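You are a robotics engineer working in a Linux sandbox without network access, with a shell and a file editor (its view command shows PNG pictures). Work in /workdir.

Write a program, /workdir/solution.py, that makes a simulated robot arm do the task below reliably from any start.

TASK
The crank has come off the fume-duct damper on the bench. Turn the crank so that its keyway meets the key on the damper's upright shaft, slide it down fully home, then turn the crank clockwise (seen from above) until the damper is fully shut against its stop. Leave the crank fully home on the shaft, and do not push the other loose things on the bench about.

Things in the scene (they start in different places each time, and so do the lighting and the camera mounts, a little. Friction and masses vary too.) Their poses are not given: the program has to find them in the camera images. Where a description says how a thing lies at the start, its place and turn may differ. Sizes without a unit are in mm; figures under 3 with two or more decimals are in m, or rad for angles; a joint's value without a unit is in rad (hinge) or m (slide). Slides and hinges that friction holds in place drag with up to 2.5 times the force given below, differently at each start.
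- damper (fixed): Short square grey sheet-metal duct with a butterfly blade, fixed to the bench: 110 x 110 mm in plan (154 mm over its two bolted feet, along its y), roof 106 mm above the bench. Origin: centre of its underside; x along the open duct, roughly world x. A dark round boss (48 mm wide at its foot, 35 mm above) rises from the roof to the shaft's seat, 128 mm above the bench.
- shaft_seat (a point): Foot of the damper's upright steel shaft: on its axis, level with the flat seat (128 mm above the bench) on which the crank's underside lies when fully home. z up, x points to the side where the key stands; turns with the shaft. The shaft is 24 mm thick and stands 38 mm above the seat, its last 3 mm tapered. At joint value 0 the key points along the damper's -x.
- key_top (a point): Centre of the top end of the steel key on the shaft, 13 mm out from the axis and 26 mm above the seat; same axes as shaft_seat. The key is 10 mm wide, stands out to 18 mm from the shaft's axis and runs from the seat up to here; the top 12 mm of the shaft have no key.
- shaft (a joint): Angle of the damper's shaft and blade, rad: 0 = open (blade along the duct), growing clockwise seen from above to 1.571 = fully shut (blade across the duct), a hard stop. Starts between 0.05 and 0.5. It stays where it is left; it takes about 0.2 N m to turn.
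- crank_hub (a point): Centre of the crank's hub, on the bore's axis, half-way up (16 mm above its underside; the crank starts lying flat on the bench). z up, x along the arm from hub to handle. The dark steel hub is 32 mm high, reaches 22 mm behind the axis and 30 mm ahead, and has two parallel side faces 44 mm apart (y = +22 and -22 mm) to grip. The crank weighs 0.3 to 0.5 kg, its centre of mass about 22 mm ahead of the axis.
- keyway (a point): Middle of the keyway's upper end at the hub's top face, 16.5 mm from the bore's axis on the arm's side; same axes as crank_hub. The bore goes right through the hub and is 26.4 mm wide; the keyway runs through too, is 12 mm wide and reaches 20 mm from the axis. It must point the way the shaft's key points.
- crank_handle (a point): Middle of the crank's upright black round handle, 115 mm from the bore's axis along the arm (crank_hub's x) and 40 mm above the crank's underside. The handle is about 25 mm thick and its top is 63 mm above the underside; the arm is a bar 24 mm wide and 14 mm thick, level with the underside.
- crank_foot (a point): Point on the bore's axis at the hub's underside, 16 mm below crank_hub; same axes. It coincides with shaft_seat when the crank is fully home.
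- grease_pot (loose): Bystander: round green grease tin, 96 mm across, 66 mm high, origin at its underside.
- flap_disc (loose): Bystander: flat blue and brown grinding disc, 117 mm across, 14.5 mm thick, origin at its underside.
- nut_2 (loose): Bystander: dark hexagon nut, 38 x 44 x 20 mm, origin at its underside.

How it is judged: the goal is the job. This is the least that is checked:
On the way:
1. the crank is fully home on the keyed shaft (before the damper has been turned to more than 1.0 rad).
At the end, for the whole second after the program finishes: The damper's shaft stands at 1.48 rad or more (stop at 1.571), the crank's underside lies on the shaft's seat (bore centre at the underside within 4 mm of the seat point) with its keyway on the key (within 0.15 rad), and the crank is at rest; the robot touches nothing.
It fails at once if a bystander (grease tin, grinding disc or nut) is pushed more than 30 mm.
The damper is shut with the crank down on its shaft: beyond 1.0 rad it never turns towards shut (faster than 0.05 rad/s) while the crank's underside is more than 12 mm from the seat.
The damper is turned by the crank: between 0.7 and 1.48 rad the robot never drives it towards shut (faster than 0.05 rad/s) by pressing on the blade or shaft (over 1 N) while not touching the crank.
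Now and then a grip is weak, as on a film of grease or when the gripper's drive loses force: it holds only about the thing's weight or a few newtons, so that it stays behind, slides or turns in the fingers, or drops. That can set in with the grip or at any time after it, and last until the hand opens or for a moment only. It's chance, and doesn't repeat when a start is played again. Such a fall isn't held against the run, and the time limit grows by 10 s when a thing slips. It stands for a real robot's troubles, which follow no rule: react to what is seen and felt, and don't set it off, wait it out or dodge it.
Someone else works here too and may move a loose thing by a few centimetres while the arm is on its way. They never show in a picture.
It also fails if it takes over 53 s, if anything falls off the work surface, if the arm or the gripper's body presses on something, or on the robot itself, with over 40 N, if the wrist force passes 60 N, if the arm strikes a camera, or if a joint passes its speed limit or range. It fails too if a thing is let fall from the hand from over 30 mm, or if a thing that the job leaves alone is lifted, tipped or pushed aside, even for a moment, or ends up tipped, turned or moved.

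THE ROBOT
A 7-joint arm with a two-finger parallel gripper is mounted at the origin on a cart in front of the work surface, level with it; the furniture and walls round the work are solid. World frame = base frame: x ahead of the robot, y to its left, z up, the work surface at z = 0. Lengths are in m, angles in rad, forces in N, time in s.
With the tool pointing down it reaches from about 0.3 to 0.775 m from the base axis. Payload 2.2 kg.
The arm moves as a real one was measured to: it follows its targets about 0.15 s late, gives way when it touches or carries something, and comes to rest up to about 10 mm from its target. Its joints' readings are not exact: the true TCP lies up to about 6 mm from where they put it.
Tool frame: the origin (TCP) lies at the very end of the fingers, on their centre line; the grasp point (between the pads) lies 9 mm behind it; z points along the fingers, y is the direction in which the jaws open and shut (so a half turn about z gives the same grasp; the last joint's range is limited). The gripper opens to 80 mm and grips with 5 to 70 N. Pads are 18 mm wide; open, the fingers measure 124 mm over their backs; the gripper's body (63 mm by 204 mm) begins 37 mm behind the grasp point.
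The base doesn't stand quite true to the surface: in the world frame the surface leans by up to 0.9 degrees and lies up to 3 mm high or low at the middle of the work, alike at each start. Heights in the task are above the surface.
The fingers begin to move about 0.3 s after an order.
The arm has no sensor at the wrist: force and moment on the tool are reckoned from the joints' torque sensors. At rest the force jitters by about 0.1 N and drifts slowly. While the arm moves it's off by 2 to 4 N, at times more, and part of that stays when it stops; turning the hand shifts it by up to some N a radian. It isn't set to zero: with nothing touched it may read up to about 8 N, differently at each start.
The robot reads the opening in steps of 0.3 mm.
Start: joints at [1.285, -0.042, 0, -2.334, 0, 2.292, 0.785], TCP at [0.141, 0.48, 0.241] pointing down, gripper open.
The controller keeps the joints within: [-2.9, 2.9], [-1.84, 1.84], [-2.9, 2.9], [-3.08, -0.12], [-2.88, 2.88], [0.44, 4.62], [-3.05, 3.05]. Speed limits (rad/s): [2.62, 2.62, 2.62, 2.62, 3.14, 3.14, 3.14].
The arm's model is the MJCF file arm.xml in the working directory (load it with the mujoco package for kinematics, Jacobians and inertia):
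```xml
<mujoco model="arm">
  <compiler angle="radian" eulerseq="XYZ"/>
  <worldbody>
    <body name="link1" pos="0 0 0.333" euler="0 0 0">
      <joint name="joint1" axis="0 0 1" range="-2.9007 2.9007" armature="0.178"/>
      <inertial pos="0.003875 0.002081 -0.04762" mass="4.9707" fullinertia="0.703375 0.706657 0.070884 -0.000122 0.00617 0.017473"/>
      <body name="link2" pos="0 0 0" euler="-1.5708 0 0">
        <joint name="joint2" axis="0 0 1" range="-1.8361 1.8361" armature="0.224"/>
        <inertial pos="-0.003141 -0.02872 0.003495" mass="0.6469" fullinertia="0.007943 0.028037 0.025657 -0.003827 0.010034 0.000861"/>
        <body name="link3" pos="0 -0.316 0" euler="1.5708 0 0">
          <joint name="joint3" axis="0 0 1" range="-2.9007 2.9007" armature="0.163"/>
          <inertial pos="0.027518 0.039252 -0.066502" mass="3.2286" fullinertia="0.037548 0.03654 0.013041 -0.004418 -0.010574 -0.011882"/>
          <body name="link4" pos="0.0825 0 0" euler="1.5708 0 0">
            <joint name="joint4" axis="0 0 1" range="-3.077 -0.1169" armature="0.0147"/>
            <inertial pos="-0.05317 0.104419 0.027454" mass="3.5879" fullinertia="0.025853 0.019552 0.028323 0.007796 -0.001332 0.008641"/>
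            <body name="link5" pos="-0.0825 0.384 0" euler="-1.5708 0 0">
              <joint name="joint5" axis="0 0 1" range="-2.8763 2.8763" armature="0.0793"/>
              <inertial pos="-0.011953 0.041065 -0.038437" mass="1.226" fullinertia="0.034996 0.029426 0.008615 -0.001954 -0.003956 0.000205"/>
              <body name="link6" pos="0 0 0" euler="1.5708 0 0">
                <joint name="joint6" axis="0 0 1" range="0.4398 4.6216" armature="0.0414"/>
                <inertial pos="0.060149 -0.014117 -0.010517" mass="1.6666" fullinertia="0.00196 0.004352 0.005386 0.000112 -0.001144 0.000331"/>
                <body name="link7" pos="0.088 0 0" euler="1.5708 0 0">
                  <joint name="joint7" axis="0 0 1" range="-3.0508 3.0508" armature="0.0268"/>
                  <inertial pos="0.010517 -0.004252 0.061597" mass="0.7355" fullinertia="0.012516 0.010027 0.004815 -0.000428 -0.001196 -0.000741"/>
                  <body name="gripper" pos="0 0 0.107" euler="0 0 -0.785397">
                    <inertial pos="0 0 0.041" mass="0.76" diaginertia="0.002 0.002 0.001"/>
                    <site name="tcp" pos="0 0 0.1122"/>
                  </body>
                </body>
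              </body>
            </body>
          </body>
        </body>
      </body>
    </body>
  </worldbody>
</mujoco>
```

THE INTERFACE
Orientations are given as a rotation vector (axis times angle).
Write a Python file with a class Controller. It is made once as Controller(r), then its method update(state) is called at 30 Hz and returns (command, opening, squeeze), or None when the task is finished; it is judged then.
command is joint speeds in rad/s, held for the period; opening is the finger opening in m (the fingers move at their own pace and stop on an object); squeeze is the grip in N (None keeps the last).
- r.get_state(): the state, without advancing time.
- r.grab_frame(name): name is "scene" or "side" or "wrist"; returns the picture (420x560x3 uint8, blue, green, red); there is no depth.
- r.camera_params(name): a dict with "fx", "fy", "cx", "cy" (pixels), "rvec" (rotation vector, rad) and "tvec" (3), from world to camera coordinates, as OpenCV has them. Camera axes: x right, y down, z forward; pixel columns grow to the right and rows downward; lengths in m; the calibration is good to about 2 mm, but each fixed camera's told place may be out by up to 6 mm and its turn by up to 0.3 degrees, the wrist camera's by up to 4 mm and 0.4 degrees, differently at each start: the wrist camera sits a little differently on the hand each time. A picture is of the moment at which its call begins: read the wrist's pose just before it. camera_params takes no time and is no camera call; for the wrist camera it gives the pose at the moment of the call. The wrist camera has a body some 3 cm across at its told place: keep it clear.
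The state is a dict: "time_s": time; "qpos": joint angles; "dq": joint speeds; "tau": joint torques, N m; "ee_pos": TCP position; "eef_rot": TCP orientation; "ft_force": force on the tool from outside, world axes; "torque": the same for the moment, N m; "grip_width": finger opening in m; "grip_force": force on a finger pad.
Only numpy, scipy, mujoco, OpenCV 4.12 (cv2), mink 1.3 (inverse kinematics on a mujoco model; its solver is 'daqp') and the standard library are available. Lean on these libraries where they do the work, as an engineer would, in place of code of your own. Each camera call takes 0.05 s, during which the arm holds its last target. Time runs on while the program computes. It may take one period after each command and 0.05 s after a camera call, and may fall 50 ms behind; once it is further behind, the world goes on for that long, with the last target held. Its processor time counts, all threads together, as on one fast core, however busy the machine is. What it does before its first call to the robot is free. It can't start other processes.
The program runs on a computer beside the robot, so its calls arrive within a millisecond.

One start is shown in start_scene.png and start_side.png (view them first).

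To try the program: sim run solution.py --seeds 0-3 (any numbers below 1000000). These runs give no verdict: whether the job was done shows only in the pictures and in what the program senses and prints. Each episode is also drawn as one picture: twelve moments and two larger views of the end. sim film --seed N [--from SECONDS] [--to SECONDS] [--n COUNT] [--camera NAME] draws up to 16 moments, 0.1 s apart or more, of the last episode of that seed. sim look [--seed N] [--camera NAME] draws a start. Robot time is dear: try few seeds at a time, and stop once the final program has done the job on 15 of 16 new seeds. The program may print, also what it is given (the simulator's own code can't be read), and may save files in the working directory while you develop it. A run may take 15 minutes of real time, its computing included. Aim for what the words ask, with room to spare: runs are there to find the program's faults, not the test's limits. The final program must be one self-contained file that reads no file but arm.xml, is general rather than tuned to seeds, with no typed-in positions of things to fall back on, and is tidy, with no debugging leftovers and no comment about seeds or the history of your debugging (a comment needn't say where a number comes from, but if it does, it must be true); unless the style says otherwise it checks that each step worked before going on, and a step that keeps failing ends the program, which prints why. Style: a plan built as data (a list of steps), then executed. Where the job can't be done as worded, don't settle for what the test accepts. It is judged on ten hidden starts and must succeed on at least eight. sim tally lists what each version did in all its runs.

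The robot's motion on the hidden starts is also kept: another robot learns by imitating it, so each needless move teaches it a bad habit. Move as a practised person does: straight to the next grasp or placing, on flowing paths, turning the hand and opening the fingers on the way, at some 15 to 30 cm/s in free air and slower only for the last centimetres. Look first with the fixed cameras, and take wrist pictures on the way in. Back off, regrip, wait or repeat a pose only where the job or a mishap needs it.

View /workdir/start_scene.png

View /workdir/start_side.png

```bash
cd /workdir; ls -la; sim --help; sim run --help; sim look --help; sim film --help; nproc; python -V
```

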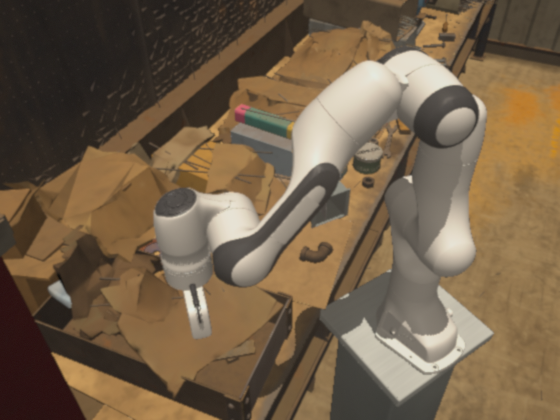

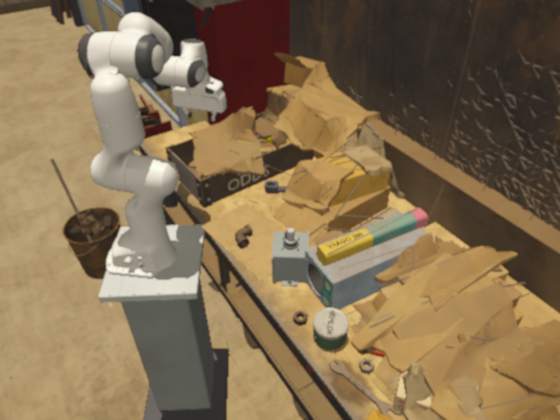

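```text
total 580
drwxr-xr-x  3 agent agent   4096 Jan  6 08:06 .
drwxr-xr-x 23 root  root    4096 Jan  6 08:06 ..
-rw-r--r--  1 agent agent   2540 Jan  1  1970 arm.xml
drwxr-xr-x  2 agent agent   4096 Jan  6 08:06 pics
-rw-r--r--  1 agent agent 286065 Jan  1  1970 start_scene.png
-rw-r--r--  1 agent agent 288766 Jan  1  1970 start_side.png
usage: sim [-h] {run,look,film,tally} ...

positional arguments:
  {run,look,film,tally}

options:
  -h, --help            show this help message and exit
usage: sim run [-h] [--seeds SEEDS] [--film] program

positional arguments:
  program

options:
  -h, --help     show this help message and exit
  --seeds SEEDS
  --film
usage: sim look [-h] [--seed SEED] [--camera CAMERA]

options:
  -h, --help       show this help message and exit
  --seed SEED
  --camera CAMERA
usage: sim film [-h] [--seed SEED] [--from START] [--to STOP] [--n N]
                [--camera CAMERA]

options:
  -h, --help       show this help message and exit
  --seed SEED
  --from START
  --to STOP
  --n N
  --camera CAMERA
4
Python 3.13.15
```

```bash
cd /workdir; for s in 0 1 2 3; do for c in scene side wrist; do sim look --seed $s --camera $c; done; done; ls pics; sim tally
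```

```text
picture: /workdir/pics/look_1.png
picture: /workdir/pics/look_2.png
picture: /workdir/pics/look_3.png
picture: /workdir/pics/look_4.png
picture: /workdir/pics/look_5.png
picture: /workdir/pics/look_6.png
picture: /workdir/pics/look_7.png
picture: /workdir/pics/look_8.png
picture: /workdir/pics/look_9.png
picture: /workdir/pics/look_10.png
picture: /workdir/pics/look_11.png
picture: /workdir/pics/look_12.png
look_1.png
look_10.png
look_11.png
look_12.png
look_2.png
look_3.png
look_4.png
look_5.png
look_6.png
look_7.png
look_8.png
look_9.png
no runs yet
```

```bash
cd /workdir; python -c "
import cv2,numpy as np
im=[cv2.imread(f'pics/look_{i}.png') for i in range(1,13)]
print(im[0].shape)
cv2.imwrite('m.png',np.vstack([np.hstack(im[3*i:3*i+3]) for i in range(4)]))
"
```

View /workdir/m.png

```text
(420, 560, 3)
```

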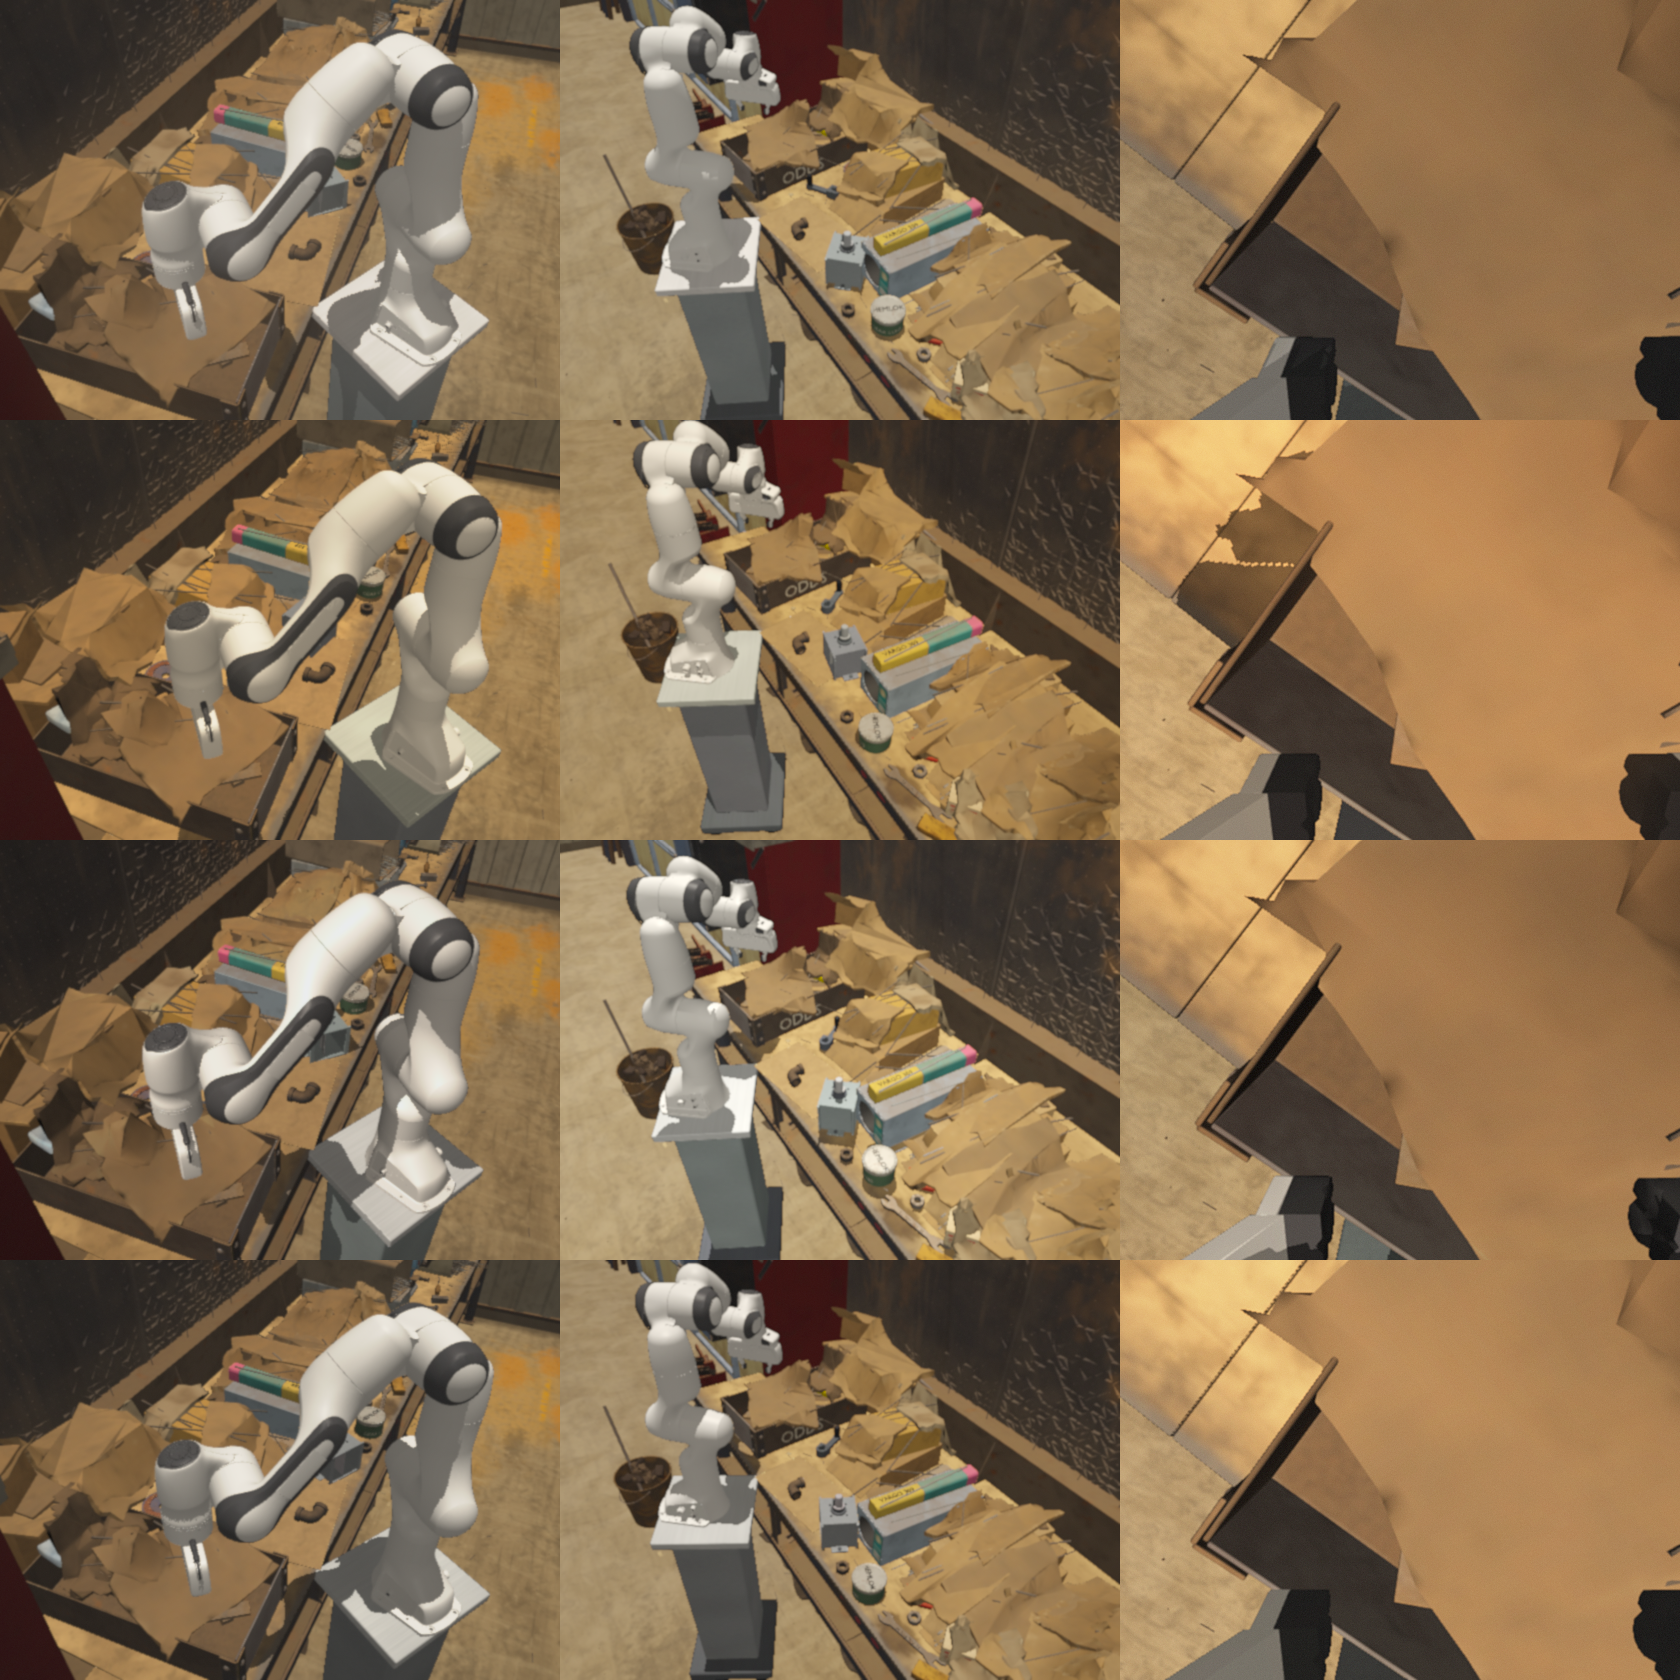

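```bash
cd /workdir; mkdir -p d; cat > probe0.py <<'E'
import numpy as np, pickle, time, os
class Controller:
    def __init__(s,r):
        s.r=r
        d={}
        for n in ('scene','side','wrist'):
            d[n]=(r.camera_params(n),r.grab_frame(n)); print(n,d[n][0])
        d['st']=r.get_state(); print(d['st'])
        pickle.dump(d,open(f'd/p0_{time.time():.3f}.pkl','wb'))
    def update(s,st): return None
E
sim run probe0.py --seeds 0-1; ls d pics; for s in $(seq 4 23); do sim look --seed $s --camera side; done
```

```text
seed 0: ran (1.45 s)
  peaks (forces smoothed over 0.04 s; joint_speed as a share of its limit): {'wrist_N': 0.03, 'joint_speed': 0.0}
  printed:
    scene {'fx': 532.5619481257643, 'fy': 532.5619481257643, 'cx': 282.20967115033187, 'cy': 200.27677642839404, 'rvec': array([ 1.11674952, -2.29977019,  1.05056459]), 'tvec': array([0.28180834, 0.27353302, 1.31721944])}
    side {'fx': 478.3276061152953, 'fy': 478.3276061152953, 'cx': 278.39900849644897, 'cy': 209.63212929931473, 'rvec': array([ 2.28463231, -0.07657399,  0.01033675]), 'tvec': array([-0.41664506,  0.13675496,  1.57769112])}
    wrist {'fx': 409.1772357085495, 'fy': 409.1772357085495, 'cx': 276.0095603964624, 'cy': 215.02663935307905, 'rvec': array([-2.79115791,  0.40307851,  0.06690394]), 'tvec': array([0.02385627, 0.4317715 , 0.49526819])}
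    {'time_s': 0.15, 'qpos': array([ 1.28492072e+00, -4.24804694e-02,  9.74679004e-05, -2.33591199e+00,
           -1.92611670e-05,  2.29212661e+00,  7.85404513e-01]), 'dq': array([-0.00103319,  0.0003957 , -0.00066999, -0.00051089, -0.0002239 ,
           -0.00099916, -0.00106151]), 'tau': array([  0.70704584, -27.14401347,   0.68436527,  21.34001086,
             0.6843151 ,   2.14082299,  -0.05976837]), 'ee_pos': array([0.14075916, 0.47905601, 0.24082067]), 'eef_rot': array([ 2.51449971e+00,  1.88199022e+00, -1.62310012e-03]), 'ft_force': array([ 1.40654131,  1.14987841, -1.83550351]), 'torque': array([ 0.14992946, -0.31379917, -0.08791862]), 'grip_force': 0.0, 'grip_width': 0.08060700000000001}
seed 1: ran (1.45 s)
  peaks (forces smoothed over 0.04 s; joint_speed as a share of its limit): {'wrist_N': 0.03, 'joint_speed': 0.0}
  printed:
    scene {'fx': 532.5619481257643, 'fy': 532.5619481257643, 'cx': 282.20967115033187, 'cy': 200.27677642839404, 'rvec': array([ 1.16931898, -2.26896368,  1.05324179]), 'tvec': array([0.3205996 , 0.29305865, 1.31044674])}
    side {'fx': 478.3276061152953, 'fy': 478.3276061152953, 'cx': 278.39900849644897, 'cy': 209.63212929931473, 'rvec': array([ 2.31195655, -0.04956521,  0.01003835]), 'tvec': array([-0.42249424,  0.10745088,  1.59549596])}
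    wrist {'fx': 409.1772357085495, 'fy': 409.1772357085495, 'cx': 276.0095603964624, 'cy': 215.02663935307905, 'rvec': array([-2.79115791,  0.40307851,  0.06690394]), 'tvec': array([0.02386027, 0.43177145, 0.49527003])}
    {'time_s': 0.15, 'qpos': array([ 1.28488713e+00, -4.25117854e-02,  1.03460577e-04, -2.33592929e+00,
           -7.77560933e-06,  2.29213941e+00,  7.85400305e-01]), 'dq': array([ 0.00038089, -0.00160045, -0.00057741, -0.0003366 ,  0.00067862,
            0.00032372,  0.00024855]), 'tau': array([ 3.49938221e-01, -2.67570644e+01,  2.53592347e-01,  2.21838795e+01,
            3.90004526e-01,  2.84945522e+00, -2.32791913e-02]), 'ee_pos': array([0.14077084, 0.47905109, 0.24082998]), 'eef_rot': array([ 2.51454711e+00,  1.88196491e+00, -1.59728519e-03]), 'ft_force': array([-0.24242615, -2.2085784 , -0.49390171]), 'torque': array([-0.09519947,  0.02931967, -0.08850942]), 'grip_force': 0.0, 'grip_width': 0.08060700000000001}
2 run
d:
p0_1799222859.172.pkl
p0_1799222859.207.pkl

pics:
look_1.png
look_10.png
look_11.png
look_12.png
look_2.png
look_3.png
look_4.png
look_5.png
look_6.png
look_7.png
look_8.png
look_9.png
picture: /workdir/pics/look_13.png
picture: /workdir/pics/look_14.png
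picture: /workdir/pics/look_15.png
picture: /workdir/pics/look_16.png
picture: /workdir/pics/look_17.png
picture: /workdir/pics/look_18.png
picture: /workdir/pics/look_19.png
picture: /workdir/pics/look_20.png
picture: /workdir/pics/look_21.png
picture: /workdir/pics/look_22.png
picture: /workdir/pics/look_23.png
picture: /workdir/pics/look_24.png
picture: /workdir/pics/look_25.png
picture: /workdir/pics/look_26.png
picture: /workdir/pics/look_27.png
picture: /workdir/pics/look_28.png
picture: /workdir/pics/look_29.png
picture: /workdir/pics/look_30.png
picture: /workdir/pics/look_31.png
picture: /workdir/pics/look_32.png
```

```bash
cd /workdir; python -c "
import cv2,numpy as np,pickle,glob
from scipy.spatial.transform import Rotation as R
im=[cv2.resize(cv2.imread(f'pics/look_{i}.png')[140:340,190:370],None,fx=2,fy=2,interpolation=cv2.INTER_CUBIC) for i in range(13,33)]
cv2.imwrite('m.png',np.vstack([np.hstack(im[5*i:5*i+5]) for i in range(4)]))
for f in sorted(glob.glob('d/p0*')):
  d=pickle.load(open(f,'rb'))
  for n in ('scene','side','wrist'):
    p=d[n][0];Rm=R.from_rotvec(p['rvec']).as_matrix();c=-Rm.T@p['tvec'];print(n,c)
  Rt=R.from_rotvec(d['st']['eef_rot']).as_matrix()
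  print(Rt.T@(c-d['st']['ee_pos']));print(Rt.T@Rm.T);print(Rt)
  # ortho
  p=d['side'][0];K=np.array([[p['fx'],0,p['cx']],[0,p['fy'],p['cy']],[0,0,1]])
  ys,xs=np.meshgrid(np.arange(.6,-.6,-.001),np.arange(.9,.1,-.001))
  uv=cv2.projectPoints(np.c_[xs.ravel(),ys.ravel(),0*xs.ravel()],p['rvec'],p['tvec'],K,None)[0].reshape(*xs.shape,2).astype('f')
  o=cv2.remap(d['side'][1],uv,None,cv2.INTER_CUBIC)
  for k in range(0,1200,100):
    cv2.line(o,(k,0),(k,800),(255,255,255));cv2.line(o,(0,k),(1200,k),(255,255,255));cv2.putText(o,'%.1f'%(.6-k/1000),(k,12),0,.5,(0,255,0));cv2.putText(o,'%.1f'%(.9-k/1000),(0,k),0,.5,(0,255,0))
cv2.imwrite('o.png',o)
"
```

View /workdir/m.png

View /workdir/o.png

```text
scene [-0.48208055  0.718747    1.06785037]
side [ 0.37126393 -1.12517853  1.13028344]
wrist [0.13782938 0.55052956 0.33197379]
[ 0.06762997 -0.0229576  -0.09124188]
[[-1.18216262e-03 -9.48337511e-01 -3.17261039e-01]
 [ 9.99999045e-01 -8.93785478e-04 -1.05449819e-03]
 [ 7.16456877e-04 -3.17261983e-01  9.48337662e-01]]
[[ 2.81898959e-01  9.59444034e-01 -3.50011181e-04]
 [ 9.59443210e-01 -2.81899176e-01 -1.25723068e-03]
 [-1.30491034e-03  1.85961693e-05 -9.99999148e-01]]
scene [-0.4659086   0.73716718  1.07025785]
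side [ 0.38885393 -1.11986433  1.1534084 ]
wrist [0.1378257  0.55053121 0.33197555]
[ 0.06763368 -0.02297704 -0.09123232]
[[-1.15119751e-03 -9.48329031e-01 -3.17286502e-01]
 [ 9.99999087e-01 -8.67068066e-04 -1.03669912e-03]
 [ 7.08022880e-04 -3.17287406e-01  9.48329163e-01]]
[[ 2.81928696e-01  9.59435296e-01 -3.50513367e-04]
 [ 9.59434509e-01 -2.81928914e-01 -1.22913381e-03]
 [-1.27809421e-03  1.02334729e-05 -9.99999183e-01]]
```

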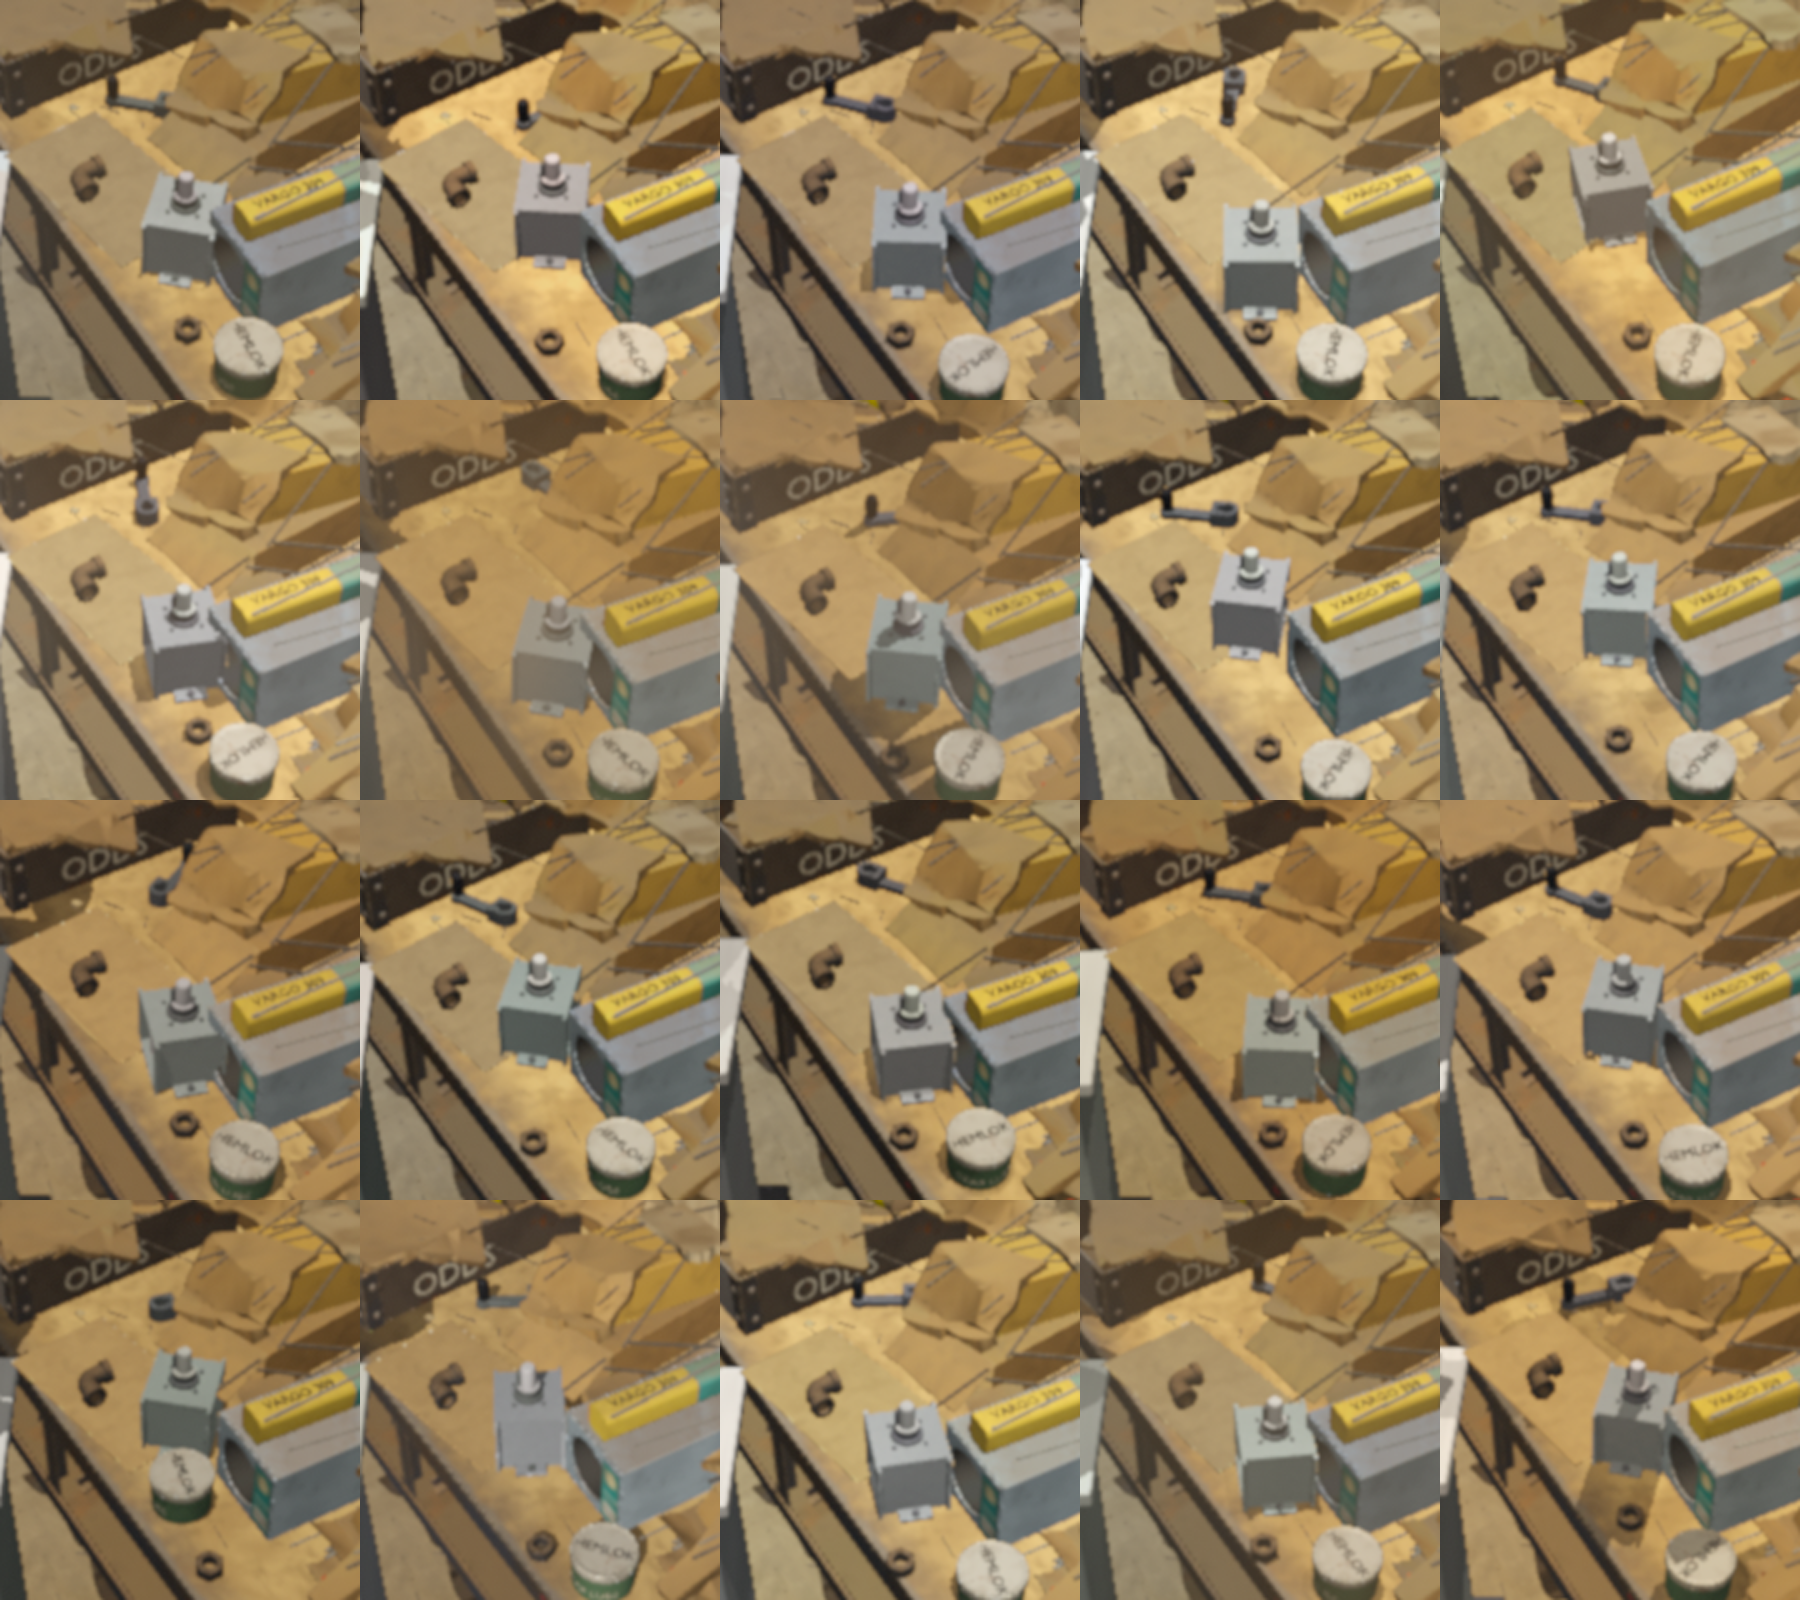

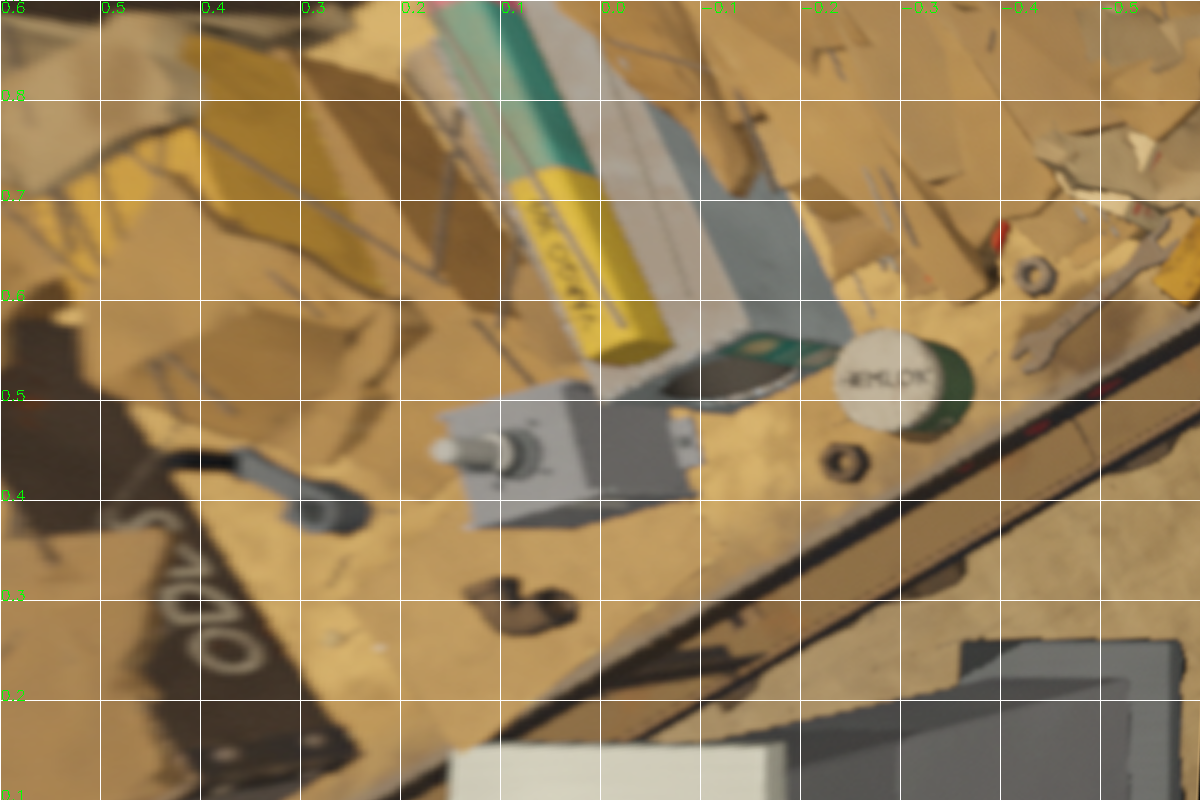

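```bash
cd /workdir; cat > probe1.py <<'E'
import numpy as np, pickle, time, mujoco, mink
from scipy.spatial.transform import Rotation as R
DT=1/30
def down(y): return R.from_euler('z',y).as_matrix()@np.diag([1.,-1,-1])
class Controller:
    def __init__(s,r):
        s.r=r; s.m=mujoco.MjModel.from_xml_path('arm.xml'); s.c=mink.Configuration(s.m)
        s.t=mink.FrameTask('tcp','site',1,0.5); s.p=mink.PostureTask(s.m,[0,0,.02,0,0,0,0]); s.p.set_target(np.zeros(7))
        s.st=r.get_state(); s.c.update(s.st['qpos']); s.pose=np.r_[s.st['ee_pos'],1.285]
        s.log=[]; s.fr=[]; s.g=s.run()
    def snap(s,n='wrist'):
        st=s.r.get_state(); p=s.r.camera_params(n); s.fr.append((n,st,p,s.r.grab_frame(n)))
    def go(s,p,T,every=0):
        a=s.pose.copy(); n=int(T/DT)
        for i in range(1,n+1):
            u=i/n; u=u*u*(3-2*u); s.pose=a+(np.array(p)-a)*u
            if every and i%every==0: s.snap()
            yield
    def run(s):
        s.snap('side'); s.snap('scene')
        yield from s.go([.40,.30,.25,.6],1.6,12)
        yield from s.go(s.pose,.6); s.snap(); s.snap('scene')
        yield from s.go([.40,.30,.17,.6],.8)
        yield from s.go(s.pose,.6); s.snap()
        yield from s.go([.38,.12,.26,-.3],1.5,15)
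        yield from s.go([.38,-.02,.24,-.3],1,10)
        yield from s.go(s.pose,.6); s.snap(); s.snap('scene')
        yield from s.go([.43,-.02,.21,-.3],.6)
        yield from s.go(s.pose,.6); s.snap()
        yield from s.go([.44,-.02,.22,2.8],2.2,22)
        yield from s.go(s.pose,.6); s.snap()
        pickle.dump((s.log,s.fr),open(f'd/p1_{time.time():.3f}.pkl','wb'))
    def update(s,st):
        try: next(s.g)
        except StopIteration: return None
        s.t.set_target(mink.SE3.from_rotation_and_translation(mink.SO3.from_matrix(down(s.pose[3])),s.pose[:3]))
        v=mink.solve_ik(s.c,[s.t,s.p],DT,'daqp',damping=1e-6); s.c.integrate_inplace(v,DT)
        s.log.append((st,s.pose.copy(),s.c.q.copy()))
        return v,.08,None
E
sim run probe1.py --seeds 0-2; python -c "
import cv2,numpy as np,pickle,glob
for k,f in enumerate(sorted(glob.glob('d/p1*'))):
  log,fr=pickle.load(open(f,'rb')); im=[x[3] for x in fr]; print(len(im))
  im=[im[i] for i in (3,5,6,7,8,10,11,12,14,15,16,17,18,19,20)]
  cv2.imwrite(f'm{k}.png',np.vstack([np.hstack(im[3*i:3*i+3]) for i in range(5)]))
"
```

View /workdir/m0.png

```text
seed 0: ran (13.1 s)
  peaks (forces smoothed over 0.04 s; joint_speed as a share of its limit): {'wrist_N': 2.05, 'joint_speed': 0.66}
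seed 1: ran (13.1 s)
  peaks (forces smoothed over 0.04 s; joint_speed as a share of its limit): {'wrist_N': 2.05, 'joint_speed': 0.66}
seed 2: ran (13.1 s)
  peaks (forces smoothed over 0.04 s; joint_speed as a share of its limit): {'wrist_N': 2.05, 'joint_speed': 0.66}; upsets: ['crank was moved 19 mm at 3.3 s']
seed 0 drawn, picture: /workdir/pics/film_5_0.png
seed 1 drawn, picture: /workdir/pics/film_5_1.png
seed 2 drawn, picture: /workdir/pics/film_5_2.png
3 run
22
22
22
```

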